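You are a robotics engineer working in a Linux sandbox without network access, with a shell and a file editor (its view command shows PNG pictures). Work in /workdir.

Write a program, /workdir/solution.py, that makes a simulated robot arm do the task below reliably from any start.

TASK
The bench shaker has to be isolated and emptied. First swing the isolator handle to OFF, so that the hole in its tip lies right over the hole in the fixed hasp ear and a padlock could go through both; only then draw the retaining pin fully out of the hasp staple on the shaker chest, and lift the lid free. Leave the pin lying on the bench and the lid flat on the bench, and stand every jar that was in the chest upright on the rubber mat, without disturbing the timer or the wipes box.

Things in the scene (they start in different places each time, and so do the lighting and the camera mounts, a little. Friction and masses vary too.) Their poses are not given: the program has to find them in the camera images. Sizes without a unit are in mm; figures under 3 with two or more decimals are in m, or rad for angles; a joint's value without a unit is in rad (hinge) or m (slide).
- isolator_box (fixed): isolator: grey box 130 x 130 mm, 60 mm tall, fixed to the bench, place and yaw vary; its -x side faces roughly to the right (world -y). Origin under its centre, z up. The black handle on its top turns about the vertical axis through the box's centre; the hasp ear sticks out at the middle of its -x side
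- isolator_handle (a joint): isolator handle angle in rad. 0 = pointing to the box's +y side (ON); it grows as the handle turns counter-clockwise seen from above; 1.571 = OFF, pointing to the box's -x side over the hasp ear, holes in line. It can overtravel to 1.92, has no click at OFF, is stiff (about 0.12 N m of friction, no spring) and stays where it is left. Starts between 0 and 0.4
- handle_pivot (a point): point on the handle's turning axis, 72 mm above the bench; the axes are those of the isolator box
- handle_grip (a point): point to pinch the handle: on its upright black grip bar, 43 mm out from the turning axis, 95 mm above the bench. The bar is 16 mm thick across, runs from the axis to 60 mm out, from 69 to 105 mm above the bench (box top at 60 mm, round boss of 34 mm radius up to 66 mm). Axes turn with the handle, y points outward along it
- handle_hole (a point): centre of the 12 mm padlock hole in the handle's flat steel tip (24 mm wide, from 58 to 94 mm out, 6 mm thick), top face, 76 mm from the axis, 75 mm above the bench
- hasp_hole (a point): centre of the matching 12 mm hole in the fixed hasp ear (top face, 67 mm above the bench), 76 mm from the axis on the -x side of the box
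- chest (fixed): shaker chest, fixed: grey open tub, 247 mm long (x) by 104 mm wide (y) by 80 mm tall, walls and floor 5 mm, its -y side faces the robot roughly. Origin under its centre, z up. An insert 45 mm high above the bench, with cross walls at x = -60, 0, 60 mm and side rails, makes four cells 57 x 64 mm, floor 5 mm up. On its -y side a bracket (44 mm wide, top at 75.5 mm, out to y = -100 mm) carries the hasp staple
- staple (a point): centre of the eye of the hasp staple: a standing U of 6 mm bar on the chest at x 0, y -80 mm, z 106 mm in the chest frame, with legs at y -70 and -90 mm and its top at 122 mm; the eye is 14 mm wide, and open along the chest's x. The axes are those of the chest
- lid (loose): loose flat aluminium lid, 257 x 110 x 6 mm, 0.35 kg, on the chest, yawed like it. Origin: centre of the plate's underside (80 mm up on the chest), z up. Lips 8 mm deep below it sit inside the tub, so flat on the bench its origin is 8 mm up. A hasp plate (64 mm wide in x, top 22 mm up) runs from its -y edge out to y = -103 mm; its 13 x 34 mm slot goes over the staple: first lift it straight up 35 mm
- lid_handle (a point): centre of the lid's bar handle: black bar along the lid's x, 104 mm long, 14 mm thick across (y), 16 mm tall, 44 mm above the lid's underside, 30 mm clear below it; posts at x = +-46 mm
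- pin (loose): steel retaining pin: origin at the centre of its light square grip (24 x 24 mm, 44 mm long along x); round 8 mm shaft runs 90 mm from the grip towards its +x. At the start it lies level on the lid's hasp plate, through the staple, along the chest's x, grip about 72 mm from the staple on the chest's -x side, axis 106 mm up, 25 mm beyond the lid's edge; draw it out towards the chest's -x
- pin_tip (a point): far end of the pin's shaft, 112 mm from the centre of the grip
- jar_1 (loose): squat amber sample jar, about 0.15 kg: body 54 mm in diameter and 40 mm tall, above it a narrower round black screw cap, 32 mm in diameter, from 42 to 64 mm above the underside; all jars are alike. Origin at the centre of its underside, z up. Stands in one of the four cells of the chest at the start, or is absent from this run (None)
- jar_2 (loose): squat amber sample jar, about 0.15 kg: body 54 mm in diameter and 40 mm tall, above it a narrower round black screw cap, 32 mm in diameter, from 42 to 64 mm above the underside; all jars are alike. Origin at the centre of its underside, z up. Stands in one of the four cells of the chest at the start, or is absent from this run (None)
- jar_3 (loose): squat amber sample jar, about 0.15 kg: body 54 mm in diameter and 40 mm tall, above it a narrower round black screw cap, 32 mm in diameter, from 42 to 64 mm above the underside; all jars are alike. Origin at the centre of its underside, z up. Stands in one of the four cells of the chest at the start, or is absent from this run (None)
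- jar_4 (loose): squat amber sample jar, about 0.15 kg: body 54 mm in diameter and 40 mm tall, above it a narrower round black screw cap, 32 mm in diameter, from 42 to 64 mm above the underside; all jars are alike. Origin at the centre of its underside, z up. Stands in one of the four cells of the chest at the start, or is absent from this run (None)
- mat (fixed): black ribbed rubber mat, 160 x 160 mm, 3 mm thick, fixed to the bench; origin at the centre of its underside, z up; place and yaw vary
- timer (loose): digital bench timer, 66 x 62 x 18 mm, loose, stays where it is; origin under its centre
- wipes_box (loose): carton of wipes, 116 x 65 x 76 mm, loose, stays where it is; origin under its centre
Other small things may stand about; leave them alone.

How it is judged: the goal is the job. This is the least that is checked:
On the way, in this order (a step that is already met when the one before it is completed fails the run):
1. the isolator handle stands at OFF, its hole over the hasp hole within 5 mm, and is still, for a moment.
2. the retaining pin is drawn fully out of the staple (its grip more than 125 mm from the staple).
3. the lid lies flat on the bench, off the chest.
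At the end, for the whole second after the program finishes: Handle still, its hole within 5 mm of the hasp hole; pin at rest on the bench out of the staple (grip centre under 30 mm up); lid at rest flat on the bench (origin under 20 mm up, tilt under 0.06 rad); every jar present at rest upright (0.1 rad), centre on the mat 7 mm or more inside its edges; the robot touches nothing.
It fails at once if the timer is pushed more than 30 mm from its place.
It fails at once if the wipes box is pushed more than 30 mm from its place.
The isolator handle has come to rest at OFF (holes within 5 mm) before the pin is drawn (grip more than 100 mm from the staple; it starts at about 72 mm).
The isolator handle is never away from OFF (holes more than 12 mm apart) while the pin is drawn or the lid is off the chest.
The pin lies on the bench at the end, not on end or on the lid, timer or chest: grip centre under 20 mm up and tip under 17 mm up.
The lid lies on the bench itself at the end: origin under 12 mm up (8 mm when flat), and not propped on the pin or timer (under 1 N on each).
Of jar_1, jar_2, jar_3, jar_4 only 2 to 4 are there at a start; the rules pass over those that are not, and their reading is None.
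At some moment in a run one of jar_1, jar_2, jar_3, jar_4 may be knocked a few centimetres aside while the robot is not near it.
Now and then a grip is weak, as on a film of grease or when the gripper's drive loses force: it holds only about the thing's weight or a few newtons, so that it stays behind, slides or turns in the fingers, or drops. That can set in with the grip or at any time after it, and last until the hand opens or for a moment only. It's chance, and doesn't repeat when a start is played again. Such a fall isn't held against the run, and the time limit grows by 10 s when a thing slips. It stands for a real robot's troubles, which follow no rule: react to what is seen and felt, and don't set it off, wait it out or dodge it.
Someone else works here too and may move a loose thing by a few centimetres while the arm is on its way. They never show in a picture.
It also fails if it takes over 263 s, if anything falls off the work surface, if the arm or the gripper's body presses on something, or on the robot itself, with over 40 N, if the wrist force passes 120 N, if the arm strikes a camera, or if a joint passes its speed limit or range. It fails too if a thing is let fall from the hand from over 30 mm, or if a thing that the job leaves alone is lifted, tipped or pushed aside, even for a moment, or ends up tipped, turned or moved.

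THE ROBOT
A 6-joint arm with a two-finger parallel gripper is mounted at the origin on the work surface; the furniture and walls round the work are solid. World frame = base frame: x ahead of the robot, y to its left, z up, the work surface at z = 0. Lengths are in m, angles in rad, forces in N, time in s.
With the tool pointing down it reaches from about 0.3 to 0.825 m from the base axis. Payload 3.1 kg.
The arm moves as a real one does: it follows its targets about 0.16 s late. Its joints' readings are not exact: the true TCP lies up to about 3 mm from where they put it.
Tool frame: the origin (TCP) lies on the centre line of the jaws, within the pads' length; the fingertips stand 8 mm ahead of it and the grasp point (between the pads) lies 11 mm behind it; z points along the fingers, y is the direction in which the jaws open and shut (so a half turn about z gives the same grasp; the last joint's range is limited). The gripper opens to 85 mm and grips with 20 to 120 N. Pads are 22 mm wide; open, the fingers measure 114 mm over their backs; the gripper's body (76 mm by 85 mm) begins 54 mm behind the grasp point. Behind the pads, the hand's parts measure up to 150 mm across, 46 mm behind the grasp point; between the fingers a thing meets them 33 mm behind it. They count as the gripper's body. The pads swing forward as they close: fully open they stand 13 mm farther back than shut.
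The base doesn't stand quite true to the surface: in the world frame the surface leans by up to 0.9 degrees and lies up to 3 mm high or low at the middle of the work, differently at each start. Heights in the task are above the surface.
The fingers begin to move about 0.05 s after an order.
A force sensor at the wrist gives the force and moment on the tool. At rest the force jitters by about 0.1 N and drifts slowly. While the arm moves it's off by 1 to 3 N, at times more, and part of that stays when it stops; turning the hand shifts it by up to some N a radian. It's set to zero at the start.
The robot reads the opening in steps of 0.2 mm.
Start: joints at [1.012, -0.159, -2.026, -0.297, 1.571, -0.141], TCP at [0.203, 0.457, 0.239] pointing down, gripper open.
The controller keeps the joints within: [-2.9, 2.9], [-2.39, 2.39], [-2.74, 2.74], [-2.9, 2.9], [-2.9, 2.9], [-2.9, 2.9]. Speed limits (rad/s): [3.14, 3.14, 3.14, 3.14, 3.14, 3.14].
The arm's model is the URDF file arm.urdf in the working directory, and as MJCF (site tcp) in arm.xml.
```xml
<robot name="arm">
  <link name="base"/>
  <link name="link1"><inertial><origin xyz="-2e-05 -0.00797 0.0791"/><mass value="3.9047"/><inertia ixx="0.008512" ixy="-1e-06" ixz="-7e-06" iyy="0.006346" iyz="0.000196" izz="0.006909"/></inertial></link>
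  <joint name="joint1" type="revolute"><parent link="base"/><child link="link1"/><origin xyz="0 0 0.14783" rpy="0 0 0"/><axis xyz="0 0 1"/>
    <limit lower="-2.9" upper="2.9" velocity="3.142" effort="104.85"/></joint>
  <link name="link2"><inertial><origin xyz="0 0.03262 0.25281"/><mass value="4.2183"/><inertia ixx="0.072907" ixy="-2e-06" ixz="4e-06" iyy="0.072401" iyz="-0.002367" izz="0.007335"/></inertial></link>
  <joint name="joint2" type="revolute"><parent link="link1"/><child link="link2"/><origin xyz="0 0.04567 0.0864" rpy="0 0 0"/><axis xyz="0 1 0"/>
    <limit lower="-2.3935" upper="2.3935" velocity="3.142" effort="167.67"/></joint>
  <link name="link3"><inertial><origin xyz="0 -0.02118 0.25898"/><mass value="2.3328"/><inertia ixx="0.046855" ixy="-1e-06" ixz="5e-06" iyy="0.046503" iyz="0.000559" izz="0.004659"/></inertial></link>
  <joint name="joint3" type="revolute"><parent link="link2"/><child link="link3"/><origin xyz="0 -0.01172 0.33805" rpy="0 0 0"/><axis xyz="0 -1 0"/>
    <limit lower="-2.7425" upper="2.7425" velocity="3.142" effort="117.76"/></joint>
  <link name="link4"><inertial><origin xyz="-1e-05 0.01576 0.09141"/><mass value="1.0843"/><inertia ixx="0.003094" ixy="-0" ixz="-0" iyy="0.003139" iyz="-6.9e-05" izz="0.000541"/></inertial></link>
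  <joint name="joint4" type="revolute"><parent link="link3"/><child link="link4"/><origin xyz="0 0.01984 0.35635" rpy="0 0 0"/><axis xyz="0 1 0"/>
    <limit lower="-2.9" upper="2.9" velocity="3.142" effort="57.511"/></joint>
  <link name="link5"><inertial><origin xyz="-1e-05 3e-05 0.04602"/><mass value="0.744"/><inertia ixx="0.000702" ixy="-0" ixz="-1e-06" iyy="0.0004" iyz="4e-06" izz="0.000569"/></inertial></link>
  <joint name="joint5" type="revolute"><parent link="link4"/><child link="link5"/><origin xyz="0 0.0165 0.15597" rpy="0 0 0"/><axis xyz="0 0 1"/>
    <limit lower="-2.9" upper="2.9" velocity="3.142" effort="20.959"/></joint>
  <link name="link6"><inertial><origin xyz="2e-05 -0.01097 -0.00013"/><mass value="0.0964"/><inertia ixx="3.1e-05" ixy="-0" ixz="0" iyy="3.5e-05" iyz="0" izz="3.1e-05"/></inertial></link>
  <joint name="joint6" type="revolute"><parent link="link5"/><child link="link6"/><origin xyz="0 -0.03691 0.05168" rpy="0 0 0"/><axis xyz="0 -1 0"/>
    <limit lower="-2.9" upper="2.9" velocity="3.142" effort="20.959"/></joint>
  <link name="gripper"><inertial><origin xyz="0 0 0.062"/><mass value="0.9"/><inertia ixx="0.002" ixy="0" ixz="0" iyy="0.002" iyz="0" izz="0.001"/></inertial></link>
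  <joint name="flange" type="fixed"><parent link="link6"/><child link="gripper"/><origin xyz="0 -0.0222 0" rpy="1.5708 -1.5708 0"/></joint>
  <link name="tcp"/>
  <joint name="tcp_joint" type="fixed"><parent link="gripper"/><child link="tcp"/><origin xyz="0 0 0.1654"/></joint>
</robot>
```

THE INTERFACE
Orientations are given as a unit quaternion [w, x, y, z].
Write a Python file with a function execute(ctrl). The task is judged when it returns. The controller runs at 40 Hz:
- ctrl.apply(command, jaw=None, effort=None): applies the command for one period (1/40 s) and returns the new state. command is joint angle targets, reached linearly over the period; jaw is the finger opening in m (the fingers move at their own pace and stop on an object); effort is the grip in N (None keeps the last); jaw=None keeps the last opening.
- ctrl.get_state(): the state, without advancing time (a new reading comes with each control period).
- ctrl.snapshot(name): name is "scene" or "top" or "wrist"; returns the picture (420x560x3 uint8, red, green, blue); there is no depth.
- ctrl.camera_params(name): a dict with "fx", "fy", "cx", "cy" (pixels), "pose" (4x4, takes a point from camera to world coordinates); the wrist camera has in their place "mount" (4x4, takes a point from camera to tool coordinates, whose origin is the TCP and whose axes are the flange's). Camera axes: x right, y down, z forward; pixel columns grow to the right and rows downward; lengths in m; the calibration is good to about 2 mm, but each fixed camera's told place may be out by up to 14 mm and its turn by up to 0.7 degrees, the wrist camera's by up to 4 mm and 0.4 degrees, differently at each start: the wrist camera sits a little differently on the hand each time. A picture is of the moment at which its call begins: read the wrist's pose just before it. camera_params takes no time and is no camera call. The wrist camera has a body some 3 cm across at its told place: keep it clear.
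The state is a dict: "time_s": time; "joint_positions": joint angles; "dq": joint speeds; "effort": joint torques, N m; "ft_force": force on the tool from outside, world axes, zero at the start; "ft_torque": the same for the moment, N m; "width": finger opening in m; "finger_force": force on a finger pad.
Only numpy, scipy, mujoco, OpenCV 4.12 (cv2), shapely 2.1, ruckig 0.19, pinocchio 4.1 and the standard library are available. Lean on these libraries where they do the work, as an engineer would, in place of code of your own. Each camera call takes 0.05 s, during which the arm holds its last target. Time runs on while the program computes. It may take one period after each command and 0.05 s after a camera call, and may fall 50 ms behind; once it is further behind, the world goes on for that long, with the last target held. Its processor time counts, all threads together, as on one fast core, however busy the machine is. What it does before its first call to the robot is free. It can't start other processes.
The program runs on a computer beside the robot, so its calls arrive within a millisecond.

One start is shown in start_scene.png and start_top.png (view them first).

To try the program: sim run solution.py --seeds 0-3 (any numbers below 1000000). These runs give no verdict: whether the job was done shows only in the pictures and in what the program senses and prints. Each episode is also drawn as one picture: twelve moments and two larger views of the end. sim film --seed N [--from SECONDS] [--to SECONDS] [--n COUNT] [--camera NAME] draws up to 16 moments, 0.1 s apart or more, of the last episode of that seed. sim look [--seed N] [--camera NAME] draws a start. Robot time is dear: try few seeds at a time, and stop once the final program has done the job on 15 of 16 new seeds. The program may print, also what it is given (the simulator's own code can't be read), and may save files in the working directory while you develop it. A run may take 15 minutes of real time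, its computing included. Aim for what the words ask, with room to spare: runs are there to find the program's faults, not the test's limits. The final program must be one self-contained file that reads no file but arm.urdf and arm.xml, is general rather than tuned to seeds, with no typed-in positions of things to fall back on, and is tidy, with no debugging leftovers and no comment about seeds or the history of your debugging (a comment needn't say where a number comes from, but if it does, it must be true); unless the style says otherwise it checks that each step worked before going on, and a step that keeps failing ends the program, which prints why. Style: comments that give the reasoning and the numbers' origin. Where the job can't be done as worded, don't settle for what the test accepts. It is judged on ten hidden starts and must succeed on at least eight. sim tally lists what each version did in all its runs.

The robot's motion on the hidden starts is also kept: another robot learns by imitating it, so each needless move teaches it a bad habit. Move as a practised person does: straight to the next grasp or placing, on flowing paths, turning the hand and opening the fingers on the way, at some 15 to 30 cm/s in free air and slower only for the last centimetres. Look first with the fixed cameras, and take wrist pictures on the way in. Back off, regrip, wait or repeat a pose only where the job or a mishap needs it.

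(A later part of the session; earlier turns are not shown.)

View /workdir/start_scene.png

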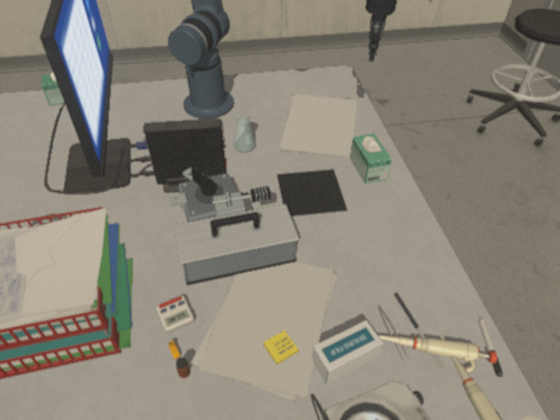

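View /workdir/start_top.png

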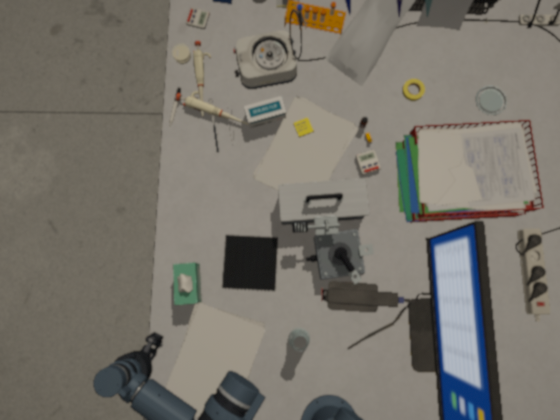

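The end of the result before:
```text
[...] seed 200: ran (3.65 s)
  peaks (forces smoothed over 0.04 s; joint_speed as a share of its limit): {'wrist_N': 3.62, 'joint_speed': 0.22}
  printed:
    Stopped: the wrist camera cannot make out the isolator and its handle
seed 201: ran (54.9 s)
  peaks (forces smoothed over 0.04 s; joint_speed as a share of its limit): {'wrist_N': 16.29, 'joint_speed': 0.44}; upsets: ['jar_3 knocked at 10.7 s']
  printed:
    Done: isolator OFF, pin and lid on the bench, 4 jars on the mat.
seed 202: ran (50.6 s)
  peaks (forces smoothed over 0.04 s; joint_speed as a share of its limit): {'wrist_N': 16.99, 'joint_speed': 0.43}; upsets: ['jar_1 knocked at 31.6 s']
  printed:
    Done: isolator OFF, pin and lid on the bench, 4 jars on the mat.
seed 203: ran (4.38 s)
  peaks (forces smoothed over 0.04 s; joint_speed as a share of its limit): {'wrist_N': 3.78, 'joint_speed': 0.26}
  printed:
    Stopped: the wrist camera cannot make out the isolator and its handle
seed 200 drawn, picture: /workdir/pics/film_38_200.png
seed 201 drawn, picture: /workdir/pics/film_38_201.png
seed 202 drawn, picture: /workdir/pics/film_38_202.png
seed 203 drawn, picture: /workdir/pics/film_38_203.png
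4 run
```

```bash
cd /workdir && sim run dev/build.py --seeds 200 && sim run dev/build.py --seeds 203; cat dev/show.py dev/fits.py; ls -t data/run* | head -2
```

View /workdir/pics/film_38_200.png

View /workdir/pics/film_38_203.png

```text
seed 200: ran (3.65 s)
  peaks (forces smoothed over 0.04 s; joint_speed as a share of its limit): {'wrist_N': 3.62, 'joint_speed': 0.22}
  printed:
    Stopped: the wrist camera cannot make out the isolator and its handle
    data/run_1799231013_45.pkl
seed 200 drawn, picture: /workdir/pics/film_39_200.png
1 run
seed 203: ran (4.38 s)
  peaks (forces smoothed over 0.04 s; joint_speed as a share of its limit): {'wrist_N': 3.78, 'joint_speed': 0.26}
  printed:
    Stopped: the wrist camera cannot make out the isolator and its handle
    data/run_1799231024_215.pkl
seed 203 drawn, picture: /workdir/pics/film_40_203.png
1 run
import sys;from viz import *
sys.path.insert(0,'dev');import build as B
R=pickle.load(open(sorted(glob.glob('data/run_*'))[int(sys.argv[1])],'rb'));o=[]
idx=eval(sys.argv[2]) if len(sys.argv)>2 else range(len(R['views']))
for i in idx:
    if i>=len(R['views']): break
    im,p,c,cl,t=R['views'][i];v=B.View(im,p,c);v.clear=cl
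    fs=[f for f in R['fits'] if f[0]==i and f[1] and hasattr(B,f[1])][-8:]
    a=draw(v,[(getattr(B,n),T) for _,n,T,q in fs],1);cv2.putText(a,f"{i} t{t:.1f} "+' '.join(f"{n}{q:.2f}" for _,n,T,q in fs),(5,15),0,.5,(0,255,255));o.append(a)
grid(o,4 if len(o)>9 else 3)
import sys;from viz import *
R=pickle.load(open(sorted(glob.glob('data/run_*'))[int(sys.argv[1])],'rb'))
for i,n,T,q in R['fits']:
    if len(sys.argv)<3 or n in sys.argv[2:]: print(i,round(R['views'][i][4],1),n,S(T),round(q,2))
data/run_1799231024_215.pkl
data/run_1799231013_45.pkl
```

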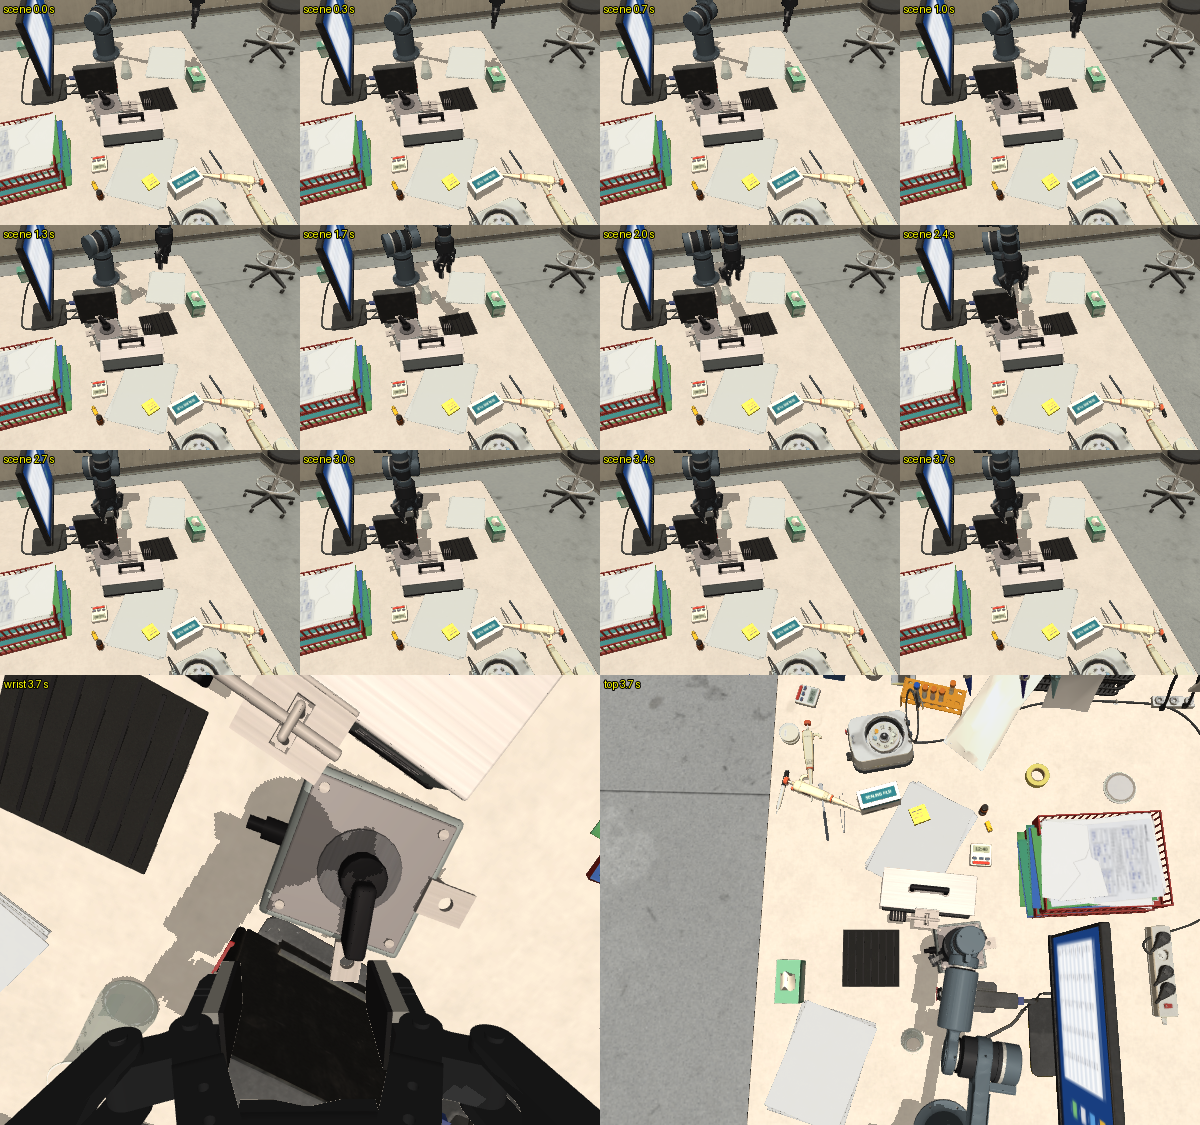

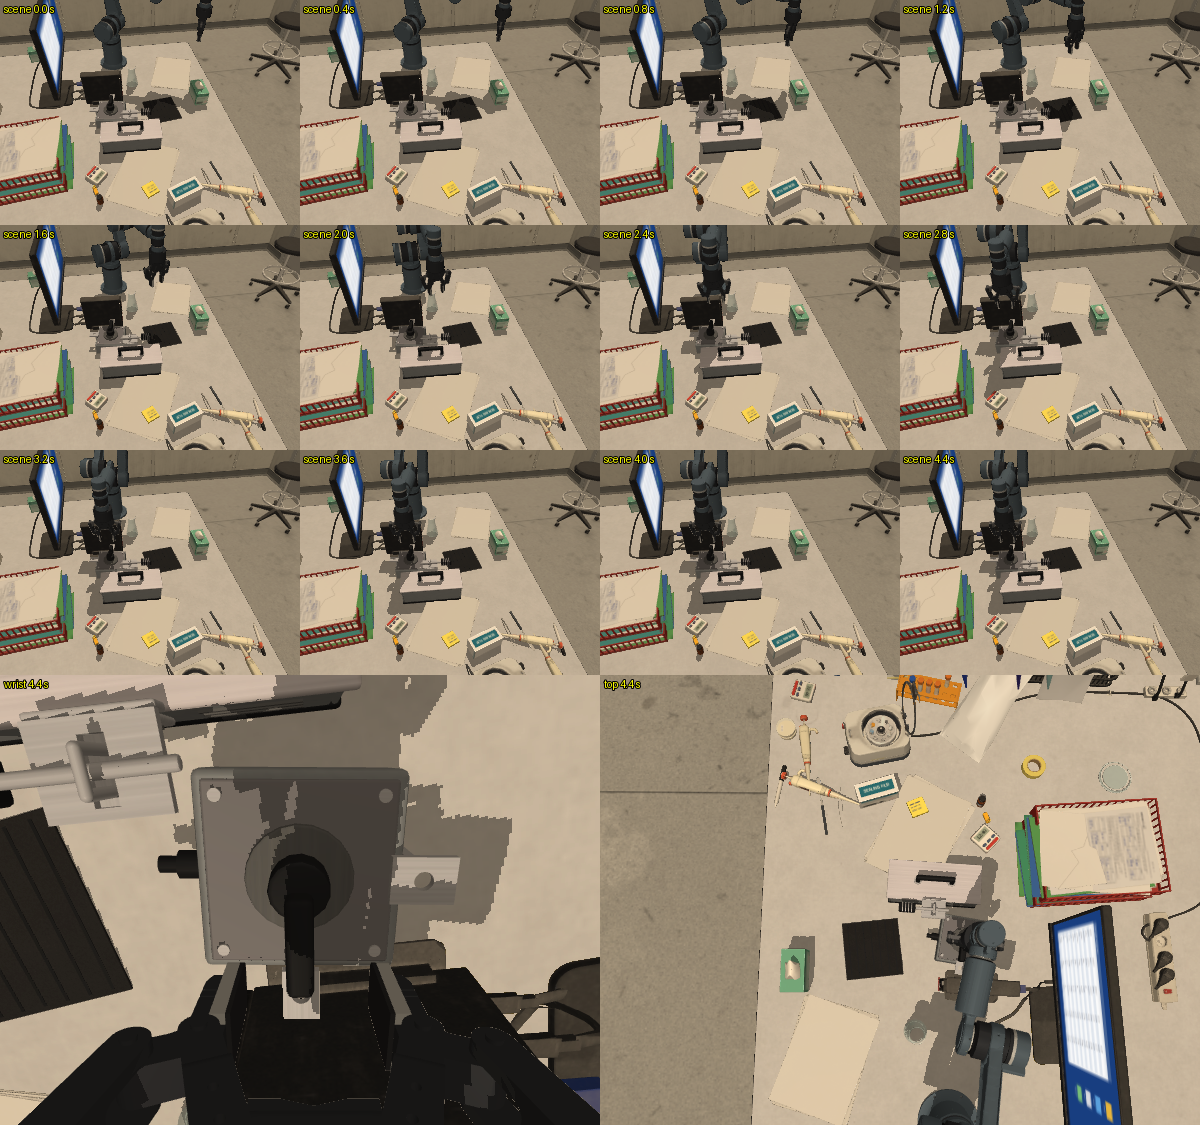

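```bash
cd /workdir && python dev/fits.py -2; python dev/fits.py -1; python dev/show.py -2 'range(0,6)'; cp /tmp/a.png /tmp/a200.png; python dev/show.py -1 'range(0,6)'; cat dev/viz.py
```

View /tmp/a200.png

View /tmp/a.png

```text
1 0 None [ 1.09 -0.5   0.09] yaw -0.33 tilt [-0. -0.] 0.96
0 0 MAT [448.95 198.43  -0.  ] yaw 1.46 tilt [0. 0.] 0.91
0 0 LID [630.03  43.49  80.  ] yaw -93.62 tilt [-0. -0.] 0.69
2 1.6 MAT [457.5  205.44  -5.2 ] yaw 0.65 tilt [0.04 0.02] 0.73
3 2.1 BOX [489.31 -42.02  -4.47] yaw 97.69 tilt [-0.09 -0.05] 0.6
3 2.1 BOX [489.26 -41.28  -4.03] yaw 97.56 tilt [-0.23 -0.15] 0.63
3 2.1 HANDLE [489.22 -41.3   -4.04] yaw 112.10 tilt [-0.22 -0.17] 0.32
1 0 None [-1.1   1.03  2.53] yaw -0.02 tilt [-0. -0.] 0.93
0 0 MAT [457.33 229.33  -0.  ] yaw 6.44 tilt [0. 0.] 0.87
0 0 LID [638.28  58.16  80.  ] yaw -93.54 tilt [ 0. -0.] 0.69
2 1.4 MAT [462.52 204.22  -3.58] yaw 5.68 tilt [-0.08 -0.06] 0.9
3 2.0 BOX [480.82 -45.76  -2.21] yaw 79.62 tilt [-0.16  0.02] 0.56
3 2.0 BOX [480.85 -45.81  -2.33] yaw 79.63 tilt [-0.3   0.06] 0.62
3 2.0 HANDLE [480.82 -45.9   -2.27] yaw 80.00 tilt [-0.28  0.11] 0.44
4 3.0 BOX [480.92 -44.35  -8.74] yaw 79.73 tilt [-0.42  0.09] 0.4
4 3.0 HANDLE [480.91 -44.23  -8.72] yaw 78.68 tilt [-0.42  0.1 ] 0.25
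import pickle,glob,cv2,numpy as np,time
np.set_printoptions(precision=2,suppress=True,linewidth=200)
def draw(v,items,f=3,crop=None):
    a=(255*(v.image[...,::-1]/255.)**.7).astype('u1');a[v.clear==0]//=2
    a=cv2.resize(a,None,fx=f,fy=f,interpolation=cv2.INTER_CUBIC);allp=[]
    for k,(parts,T,*o) in enumerate(items):
        p,n,s,c=v.outline(parts,T,*o,spacing=3)
        if not len(p): continue
        px=(v.project(p@T[:3,:3].T+T[:3,3])+.5)*f-.5;allp.append(px)
        for u in px: cv2.circle(a,tuple((u*16).round().astype(int)),20 if f>1 else 11,[(0,0,255),(0,255,0),(255,80,0),(0,200,255)][k%4],-1,cv2.LINE_AA,4)
    if crop:
        p=np.vstack(allp) if allp else np.array([[280*f,210*f]]);c=(p.min(0)+p.max(0))/2;a=cv2.getRectSubPix(a,crop,tuple(map(float,c.round())))
    return a
def grid(l,n,name='/tmp/a.png'):
    l=list(l);l+=[l[0]*0]*(-len(l)%n);cv2.imwrite(name,np.vstack([np.hstack(l[i:i+n]) for i in range(0,len(l),n)]))
def S(T): return f"{T[:3,3]*1000} yaw {np.degrees(np.arctan2(T[1,0],T[0,0])):.2f} tilt {np.degrees(T[:2,2])}"
```

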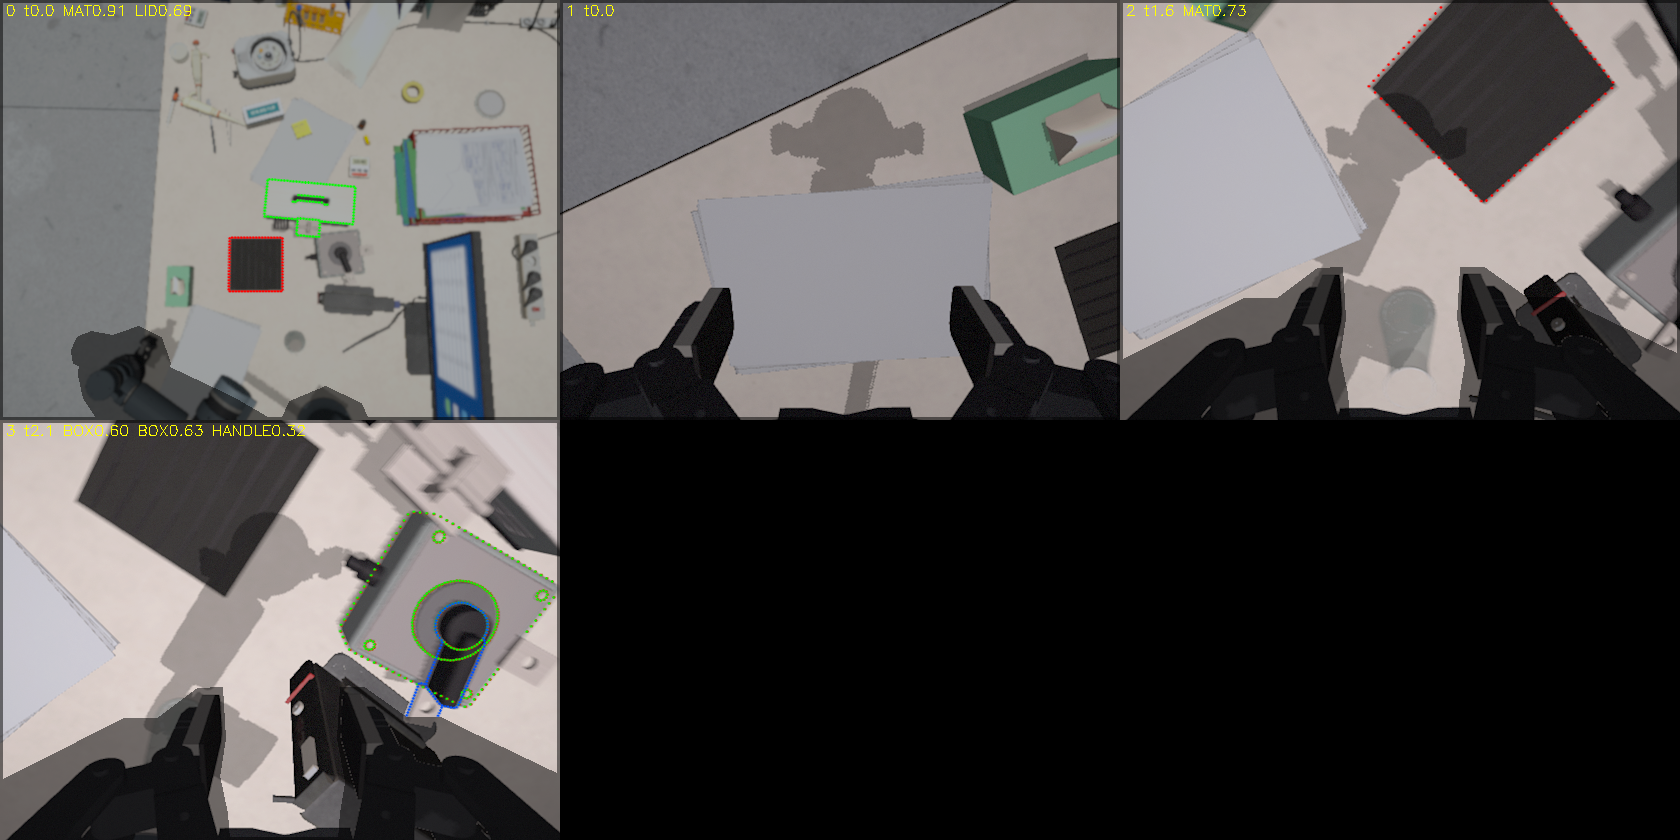

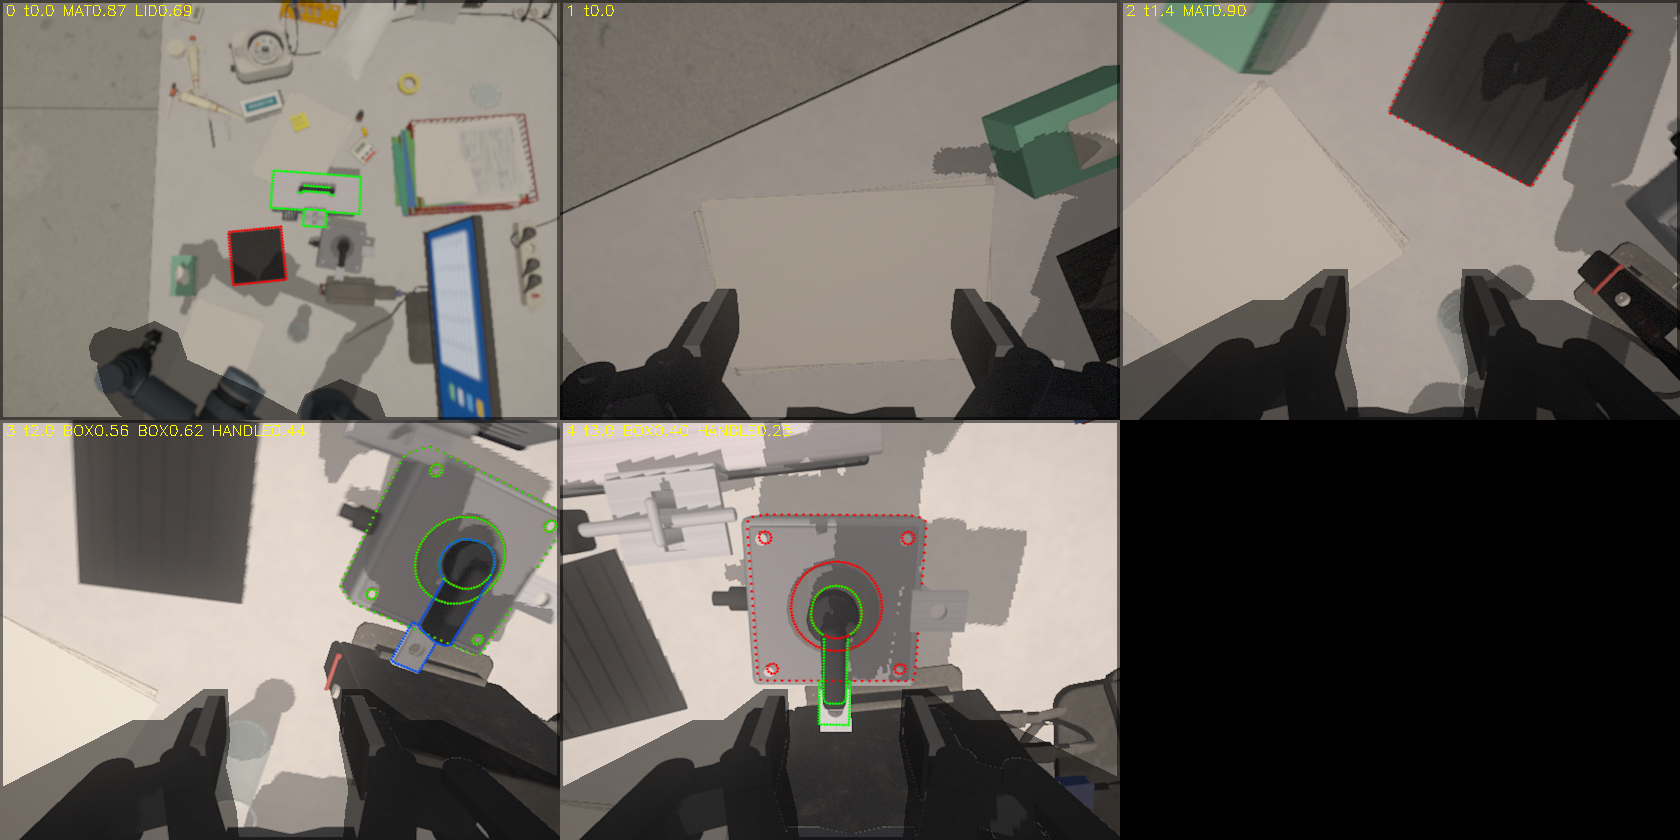

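```bash
cd /workdir && cat > dev/q.py <<'E'
from viz import *
for f in sorted(glob.glob('data/run_*')):
    R=pickle.load(open(f,'rb'))
    s=' '.join(f"{n[0] if n!='HANDLE' else 'h'}{i}:{q:.2f}" for i,n,T,q in R['fits'] if n in('BOX','HANDLE','MAT','PIN','LID') and i>0)
    print(f[-12:-4],s[:230])
    print('      J',' '.join(f"{q:.2f}" for i,n,T,q in R['fits'] if n=='JAR')[:200])
E
python dev/q.py
```

```text
99226542 M2:0.95 B2:0.68 B3:0.71 h3:0.75 B4:0.65 h4:0.82 B6:0.66 h6:0.73 L7:0.74 P8:0.81 L11:0.73
      J 
99226924 M2:0.91 B3:0.67 B3:0.74 h3:0.60 B4:0.79 h4:0.76 B6:0.72 h6:0.65 L7:0.70 P7:0.77 P9:0.18 P9:0.20 P9:0.18 P9:0.19 P9:0.14 P9:0.13 P9:0.15 P9:0.15 P9:0.67 P9:0.66 P9:0.68 P9:0.67 P9:0.16 P9:0.18 P9:0.13 P9:0.12 P9:0.66 P9:0.66 P9:0.6
      J 
99227254 M2:0.91 B3:0.67 B3:0.74 h3:0.60 B4:0.79 h4:0.76 B6:0.69 h6:0.61 L7:0.65 P7:0.76 P8:0.79 L9:0.82 L12:0.88
      J 0.75 0.46 0.08 0.09 0.77 0.54 0.57 0.56 0.13 0.13 0.09 0.09
99227608 M2:0.95 B3:0.69 B3:0.72 h3:0.75 B4:0.61 h4:0.77 B6:0.69 h6:0.68 L7:0.76 P7:0.81 P8:0.86 L9:0.84 L12:0.83
      J 0.78 0.59 0.75 0.14 0.84 0.86 0.60 0.89 0.85 0.81 0.85
99227615 M2:0.94 B3:0.58 B3:0.71 h3:0.63 B4:0.64 h4:0.81 B6:0.63 h6:0.65 L7:0.72 P7:0.82 P8:0.85 L9:0.87 L12:0.86
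      J 0.73 0.54 0.75 0.54 0.61 0.50 0.70 0.84 0.83 0.72
99227620 M2:0.96 B3:0.72 B3:0.83 h3:0.70 B4:0.72 h4:0.87 B6:0.72 h6:0.71 L7:0.75 P7:0.81 P8:0.87 L9:0.89 L12:0.80
      J 0.63 0.50 0.78 0.84 0.83 0.64 0.75 0.65 0.48 0.62 0.52 0.70 0.71 0.77 0.86 0.87 0.79
99227625 M2:0.94 B3:0.73 B3:0.86 h3:0.75 B4:0.79 h4:0.80 B6:0.77 h6:0.70 L7:0.70 P7:0.78 P8:0.82 L9:0.83 L12:0.82
      J 0.70 0.47 0.74 0.69 0.53 0.76 0.68 0.67 0.48 0.61 0.73 0.76 0.78 0.85 0.85 0.89
99227904 M2:0.95 B3:0.69 B3:0.77 h3:0.70 B4:0.79 h4:0.82 B6:0.69 h6:0.72 L7:0.71 P7:0.77 P8:0.66 P8:0.66 P8:0.78 P8:0.78 P8:0.07 P8:0.07 P8:0.08 P8:0.08 P8:0.56 P8:0.61 P8:0.63 P8:0.64 P8:0.31 P8:0.31 P8:0.19 P8:0.25 P8:0.07 P8:0.09 P8:0.1
      J 0.74 0.12 0.23 0.20 0.15 0.14 0.15 0.15 0.14 0.15 0.14 0.15 0.15 0.14
99228068 M2:0.95 B3:0.69 B3:0.77 h3:0.70 B4:0.79 h4:0.84 B6:0.69 h6:0.73 L7:0.72 P7:0.77 P8:0.83 L9:0.82 L12:0.81
      J 0.71 0.25 0.87 0.80 0.62 0.67 0.92 0.81
8319_490 M2:0.95 B3:0.71 B3:0.74 h3:0.72 B4:0.70 h4:0.75 B6:0.67 h6:0.70 L7:0.74 P7:0.84 P8:0.12 P8:0.12 P8:0.09 P8:0.09 P8:0.11 P8:0.10 P8:0.22 P8:0.25 P8:0.28 P8:0.28 P8:0.23 P8:0.23 P8:0.08 P8:0.08 P8:0.08 P8:0.09 P8:0.70 P8:0.71 P8:0.8
      J 0.75 0.43 0.31 0.32
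8387_195 M2:0.93 B3:0.79 B3:0.80 h3:0.72 B4:0.69 h4:0.77 B6:0.71 h6:0.71 L7:0.69 P7:0.82 P8:0.86 L9:0.85 L12:0.82
      J 0.78 0.16 0.19 0.44 0.18 0.21 0.42 0.21 0.23 0.21 0.47 0.21 0.24
8869_553 M2:0.95 B3:0.71 B3:0.74 h3:0.71 B4:0.68 h4:0.74 B6:0.67 h6:0.71 L7:0.74 P7:0.84 P8:0.85 L9:0.85 L12:0.87
      J 0.77 0.46 0.32 0.68 0.70 0.85 0.79 0.73 0.64 0.45 0.84 0.76 0.70 0.65 0.84 0.72 0.88
8876_572 M2:0.93 B3:0.79 B3:0.79 h3:0.72 B4:0.69 h4:0.77 B6:0.70 h6:0.71 L7:0.70 P7:0.83 P8:0.87 L9:0.81 L12:0.82
      J 0.78 0.18 0.45 0.23 0.73 0.72 0.66 0.65 0.47 0.78 0.74
9323_563 M2:0.93 B3:0.69 B3:0.79 h3:0.65 B4:0.58 h4:0.71 B6:0.67 h6:0.65 L7:0.76 P7:0.75 P8:0.72 L9:0.80 L12:0.78
      J 0.68 0.56 0.75 0.65 0.84 0.88
9400_429 M2:0.92 B3:0.59 B3:0.72 h3:0.63 B4:0.74 h4:0.72 B6:0.65 h6:0.67 L7:0.70 P7:0.78 P8:0.79 L9:0.84 L12:0.86
      J 0.70 0.57 0.68 0.63 0.95 0.90
9417_175 M2:0.96 B3:0.84 B3:0.82 h3:0.76 B4:0.79 h4:0.81 B6:0.79 h6:0.75 L7:0.70 P7:0.85 P8:0.87 L9:0.86 L12:0.83
      J 0.70 0.58 0.76 0.84 0.69 0.64 0.79 0.69 0.54 0.94 0.82 0.91
9429_894 M2:0.89 B3:0.52 B3:0.57 h3:0.59 B4:0.69 h4:0.75 B6:0.67 h6:0.64 L7:0.65 P7:0.70 P8:0.78 L9:0.81 L12:0.80
      J 0.67 0.63 0.71 0.85 0.67 0.63 0.70 0.72 0.70 0.63 0.56 0.72 0.63 0.81 0.88 0.81 0.77
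9443_302 M2:0.94 B3:0.71 B3:0.79 h3:0.68 B4:0.73 h4:0.80 B6:0.74 h6:0.73 L7:0.72 P7:0.83 P8:0.84 L9:0.84 L12:0.81
      J 0.66 0.53 0.70 0.60 0.42 0.53 0.72 0.70 0.62 0.68 0.74 0.61 0.74 0.94 0.90 0.80
9485_881 M2:0.87 B3:0.64 B3:0.68 h3:0.63 B4:0.67 h4:0.75 B6:0.64 h6:0.62 L7:0.66 P7:0.48 P8:0.76 L9:0.79 L12:0.78
      J 0.58 0.49 0.74 0.84 0.80
9516_239 M2:0.95 B3:0.75 B3:0.75 h3:0.75 B4:0.78 h4:0.80 B6:0.65 h6:0.73 L7:0.73 P7:0.83 P8:0.86 L9:0.84 L12:0.87
      J 0.64 0.58 0.78 0.68 0.57 0.74 0.75 0.80 0.65 0.58 0.68 0.71 0.65 0.56 0.73 0.72 0.67 0.96 0.88 0.79
30656_38 M2:0.90 B3:0.69 B3:0.75 h3:0.79 B4:0.62 h4:0.78 B6:0.54 h6:0.67 L8:0.63 P8:0.74 L9:0.53 P9:0.80 P10:0.79
      J 
0707_913 M2:0.95 B3:0.68 B3:0.80 h3:0.63 B4:0.75 h4:0.79 B6:0.65 h6:0.67 L8:0.59 P8:0.85 P9:0.86
      J 
31013_45 M2:0.73 B3:0.60 B3:0.63 h3:0.32
      J 
1024_215 M2:0.90 B3:0.56 B3:0.62 h3:0.44 B4:0.40 h4:0.25
      J
```

```bash
cd /workdir && cat > dev/q2.py <<'E'
import sys;from viz import *
import build as B
from build import *
o=[]
for f in sorted(glob.glob('data/run_*'))[1:]:
    R=pickle.load(open(f,'rb'))
    b3=[x for x in R['fits'] if x[0]==3 and x[1]=='BOX'][-1][2];h3=[x for x in R['fits'] if x[0]==3 and x[1]=='HANDLE'][-1][2]
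    if len(R['views'])<5: continue
    im,p,c,cl,t=R['views'][4];v=B.View(im,p,c);v.clear=cl
    old=[x for x in R['fits'] if x[0]==4 and x[1]=='BOX'][-1]
    t0=time.process_time()
    b,q=v.track(BOX,b3,0.010,2*DEG,doubt(3,3,.3,2),[(HANDLE,h3)])
    h,qh=v.track(HANDLE,b@pose(yaw=wrap(yaw_of(h3)-yaw_of(b3))),0,0.06,doubt(.3,.3,0,10))
    m=[x for x in R['fits'] if x[0]==2 and x[1]=='MAT'][-1][2]
    print(f[-12:-4],'v4-v3',(b[:3,3]-b3[:3,3])*1e3,'new-old',(b[:3,3]-old[2][:3,3])*1e3,round(q,2),round(old[3],2),round(qh,2),round(time.process_time()-t0,3))
for k,i in((-2,2),(-2,3),(-1,3),(-1,4)):
    R=pickle.load(open(sorted(glob.glob('data/run_*'))[k],'rb'))
    im,p,c,cl,t=R['views'][i];v=B.View(im,p,c);v.clear=cl
    it=[(getattr(B,n),T) for j,n,T,q in R['fits'] if j==i][-2:] if (k,i)!=(-1,4) else [(BOX,b),(HANDLE,h)]
    o.append(draw(v,it,3,(800,720)))
grid(o,2)
E
python dev/q2.py
```

View /tmp/a.png

```text
99226924 v4-v3 [0.44 0.48 0.24] new-old [-0. -0. -0.] 0.77 0.79 0.76 0.046
99227254 v4-v3 [0.44 0.48 0.24] new-old [-0. -0. -0.] 0.77 0.79 0.76 0.04
99227608 v4-v3 [1.14 1.   0.59] new-old [0.08 0.03 0.09] 0.61 0.61 0.77 0.044
99227615 v4-v3 [0.19 1.8  0.08] new-old [-0.    0.02 -0.05] 0.63 0.64 0.81 0.047
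99227620 v4-v3 [0.95 0.73 0.47] new-old [ 0.    0.01 -0.01] 0.74 0.72 0.87 0.052
99227625 v4-v3 [0.69 0.95 0.47] new-old [ 0.    0.01 -0.04] 0.78 0.79 0.8 0.054
99227904 v4-v3 [0.77 1.29 0.67] new-old [-0.    0.01 -0.01] 0.78 0.79 0.82 0.045
99228068 v4-v3 [0.77 1.29 0.67] new-old [-0.    0.01 -0.01] 0.78 0.79 0.84 0.045
8319_490 v4-v3 [0.95 1.29 0.46] new-old [-0.05  0.02 -0.05] 0.68 0.7 0.75 0.045
8387_195 v4-v3 [ 0.32  2.87 -0.06] new-old [-0.    0.02  0.06] 0.68 0.69 0.78 0.047
8869_553 v4-v3 [0.96 1.3  0.42] new-old [-0.01  0.02 -0.04] 0.67 0.68 0.75 0.045
8876_572 v4-v3 [ 0.31  2.87 -0.07] new-old [-0.02  0.02 -0.02] 0.67 0.69 0.77 0.053
9323_563 v4-v3 [1.54 1.31 1.26] new-old [ 0.    0.02 -0.03] 0.59 0.58 0.71 0.051
9400_429 v4-v3 [0.54 0.81 0.01] new-old [-0.    0.02 -0.03] 0.75 0.74 0.72 0.053
9417_175 v4-v3 [1.13 1.27 0.54] new-old [ 0.01  0.01 -0.02] 0.8 0.79 0.81 0.053
9429_894 v4-v3 [ 1.04  0.9  -0.31] new-old [0.01 0.02 0.02] 0.69 0.69 0.75 0.052
9443_302 v4-v3 [0.75 2.34 0.06] new-old [ 0.    0.02 -0.01] 0.73 0.73 0.8 0.06
9485_881 v4-v3 [-0.05  3.06  0.37] new-old [-0.    0.03  0.  ] 0.67 0.67 0.75 0.049
9516_239 v4-v3 [-0.13  1.42 -0.7 ] new-old [ 0.    0.01 -0.02] 0.78 0.78 0.8 0.044
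30656_38 v4-v3 [1.16 2.07 0.5 ] new-old [ 0.    0.03 -0.03] 0.63 0.62 0.78 0.048
0707_913 v4-v3 [ 0.19  0.91 -0.07] new-old [-0.    0.02 -0.03] 0.73 0.75 0.79 0.049
1024_215 v4-v3 [0.69 3.69 1.38] new-old [0.61 2.23 7.79] 0.65 0.4 0.74 0.045
```

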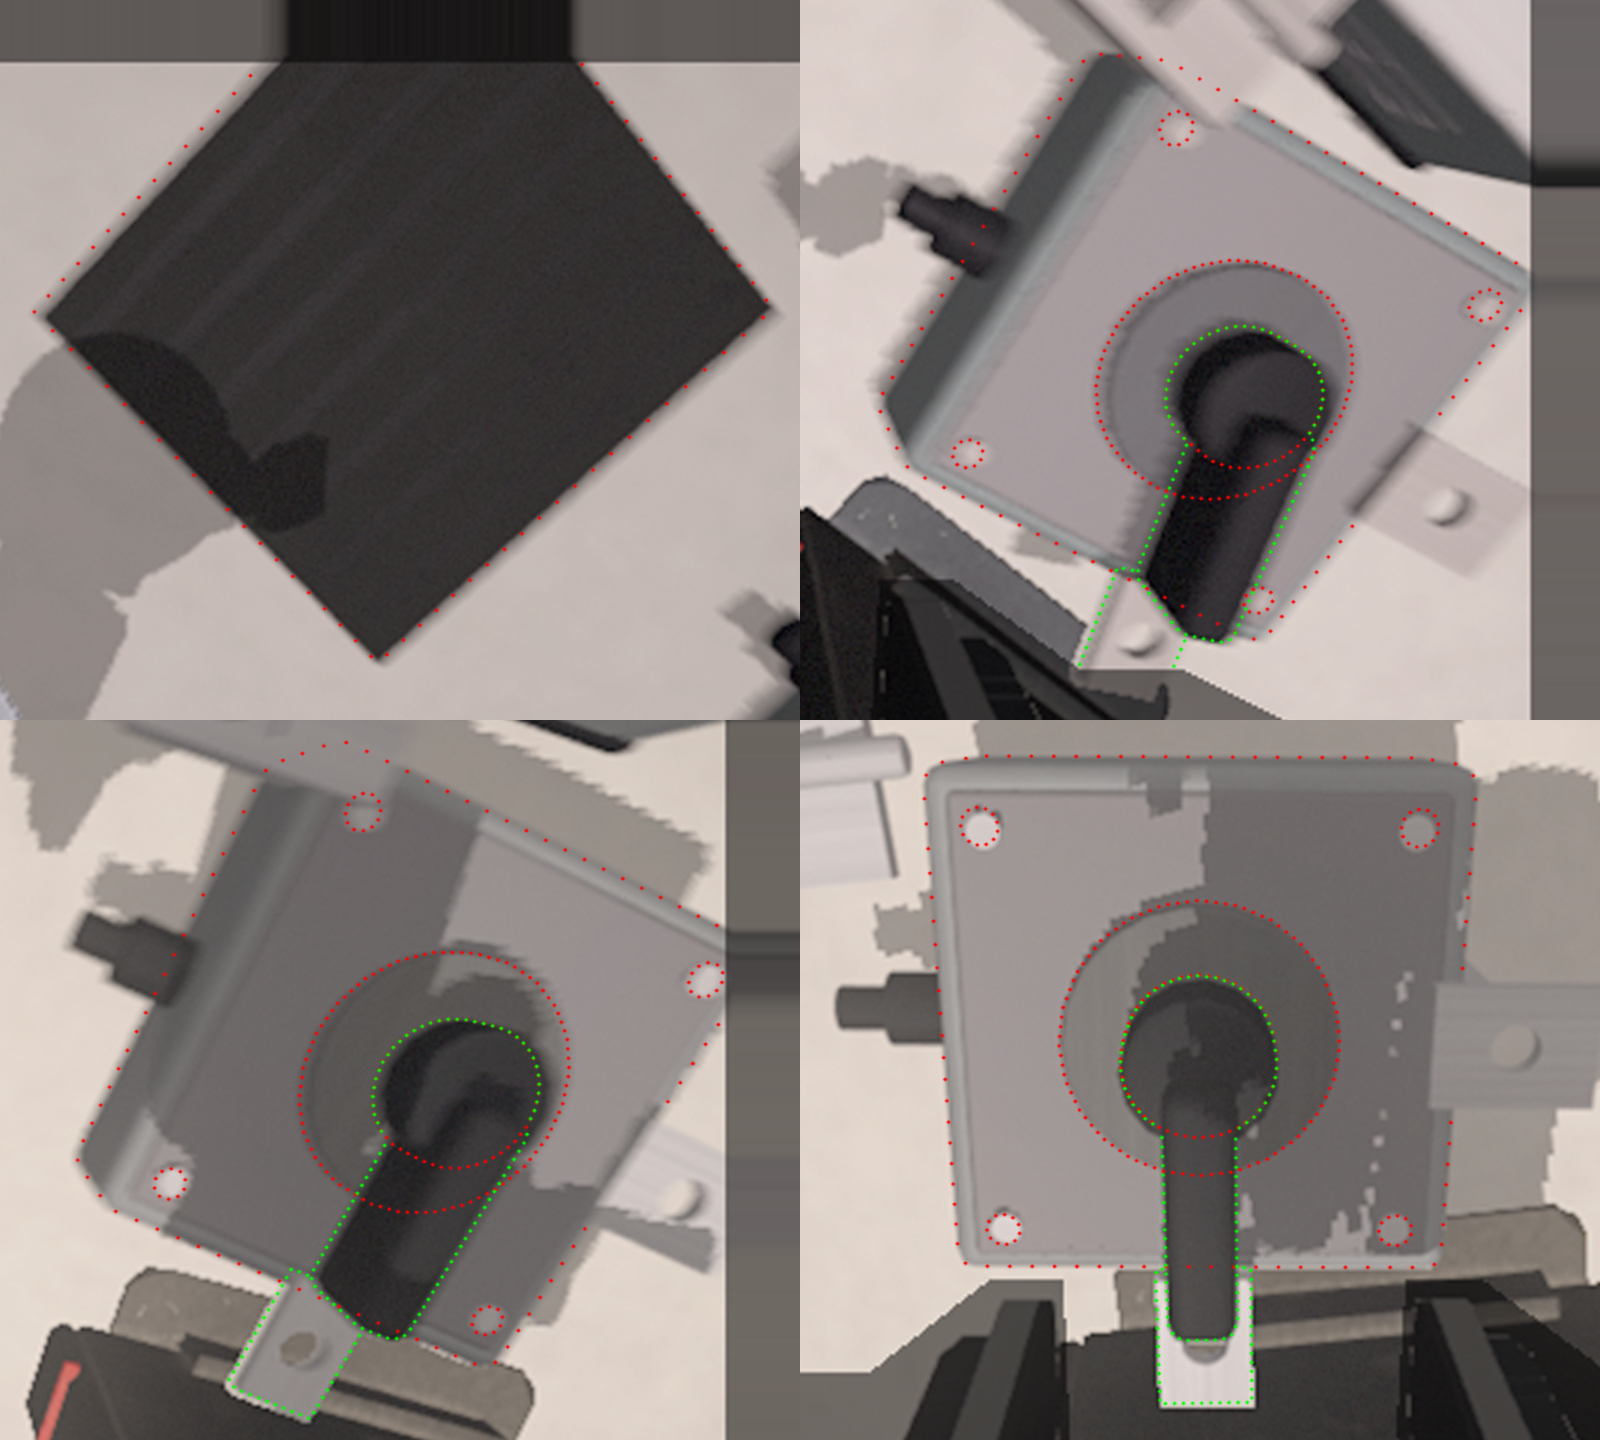

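```bash
cd /workdir && cat > dev/q3.py <<'E'
import sys;from viz import *
import build as B
from build import *
for f in sorted(glob.glob('data/run_*'))[2:-2]:
    R=pickle.load(open(f,'rb'))
    m=[x for x in R['fits'] if x[0]==2 and x[1]=='MAT'][-1][2];s=''
    for i in (7,8,len(R['views'])-2):
        im,p,c,cl,t=R['views'][i];v=B.View(im,p,c);v.clear=cl
        T,q=v.track(MAT,m,0.01,2*DEG,doubt(5,4,.3,2));s+=f" | {(T[:3,3]-m[:3,3])*1e3} q{q:.2f} see{v.sees(carry(m,MAT[0].vertices)).mean():.1f}"
    print(f[-12:-4],s)
E
python dev/q3.py
```

```text
99227254  | [0.64 1.57 1.88] q0.92 see0.5 | [ 1.19 -0.5  -0.02] q0.90 see0.2 | [0.39 1.2  1.21] q0.92 see0.5
99227608  | [0.62 1.61 0.47] q0.95 see0.5 | [ 1.43 -0.66 -0.66] q0.95 see0.5 | [-0.15  0.5   0.39] q0.94 see1.0
99227615  | [-0.65  3.75 -0.  ] q0.95 see0.5 | [ 0.58  2.3  -0.13] q0.91 see0.2 | [-0.7   2.82  0.64] q0.96 see1.0
99227620  | [-0.07  2.37  1.25] q0.96 see0.5 | [0.64 0.01 0.18] q0.96 see0.2 | [-0.3   1.34  0.45] q0.96 see1.0
99227625  | [0.41 1.86 2.39] q0.96 see0.5 | [ 1.88  0.11 -0.08] q0.94 see0.2 | [-0.08  0.74  0.95] q0.94 see1.0
99227904  | [0.49 1.58 2.53] q0.96 see0.5 | [ 0.58 -0.75 -0.53] q0.94 see1.0 | [0.18 0.9  0.76] q0.88 see1.0
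99228068  | [0.48 1.59 2.51] q0.96 see0.5 | [ 1.42 -0.42  0.81] q0.95 see0.2 | [-0.14  0.35  0.83] q0.95 see1.0
8319_490  | [0.44 1.38 0.73] q0.96 see0.8 | [-0.01  0.74  0.74] q0.95 see1.0 | [0.23 1.47 0.74] q0.96 see0.5
8387_195  | [-0.4   4.19  1.27] q0.95 see0.5 | [-0.1   2.37  2.66] q0.95 see0.2 | [-1.79  4.24  0.19] q0.81 see0.8
8869_553  | [0.43 1.38 0.7 ] q0.96 see0.8 | [ 1.12 -1.08 -0.01] q0.96 see0.2 | [0.46 0.53 0.54] q0.96 see1.0
8876_572  | [-0.4   4.14  1.23] q0.95 see0.5 | [-0.12  2.35  2.66] q0.95 see0.2 | [-2.13  2.68  1.09] q0.95 see1.0
9323_563  | [0.03 1.57 1.57] q0.93 see0.5 | [ 0.12 -1.33  0.04] q0.92 see0.2 | [-0.67  0.71  0.95] q0.91 see1.0
9400_429  | [-1.05  1.4   1.29] q0.93 see0.5 | [-0.47 -0.82 -0.13] q0.92 see0.2 | [-1.45  0.72 -0.1 ] q0.92 see1.0
9417_175  | [0.24 1.57 0.91] q0.95 see0.5 | [ 0.94 -0.48 -0.08] q0.96 see0.5 | [-0.15  0.58  0.45] q0.96 see1.0
9429_894  | [0.25 2.45 2.23] q0.93 see0.5 | [ 0.43 -1.78 -0.04] q0.87 see0.2 | [-0.55  1.02  0.31] q0.89 see1.0
9443_302  | [-0.63  3.16  2.33] q0.95 see0.5 | [ 0.5   0.79 -0.11] q0.96 see0.2 | [-1.46  2.29  1.12] q0.96 see1.0
9485_881  | [-0.32  4.07  2.98] q0.90 see0.5 | [ 0.78  0.4  -0.11] q0.92 see0.4 | [-1.21  2.8   1.82] q0.91 see1.0
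9516_239  | [-0.29  2.19  0.44] q0.95 see0.8 | [ 0.46 -0.48 -0.08] q0.96 see0.2 | [-0.22  1.51 -0.17] q0.96 see1.0
30656_38  | [ 3.38  5.5  -2.01] q0.94 see0.2 | [ 2.92 -0.01 -0.01] q0.94 see0.2 | [ 3.04 -0.19  0.08] q0.94 see0.2
0707_913  | [ 0.59  4.4  -4.83] q0.95 see0.2 | [0. 0. 0.] q0.00 see0.0 | [0. 0. 0.] q0.00 see0.0
```

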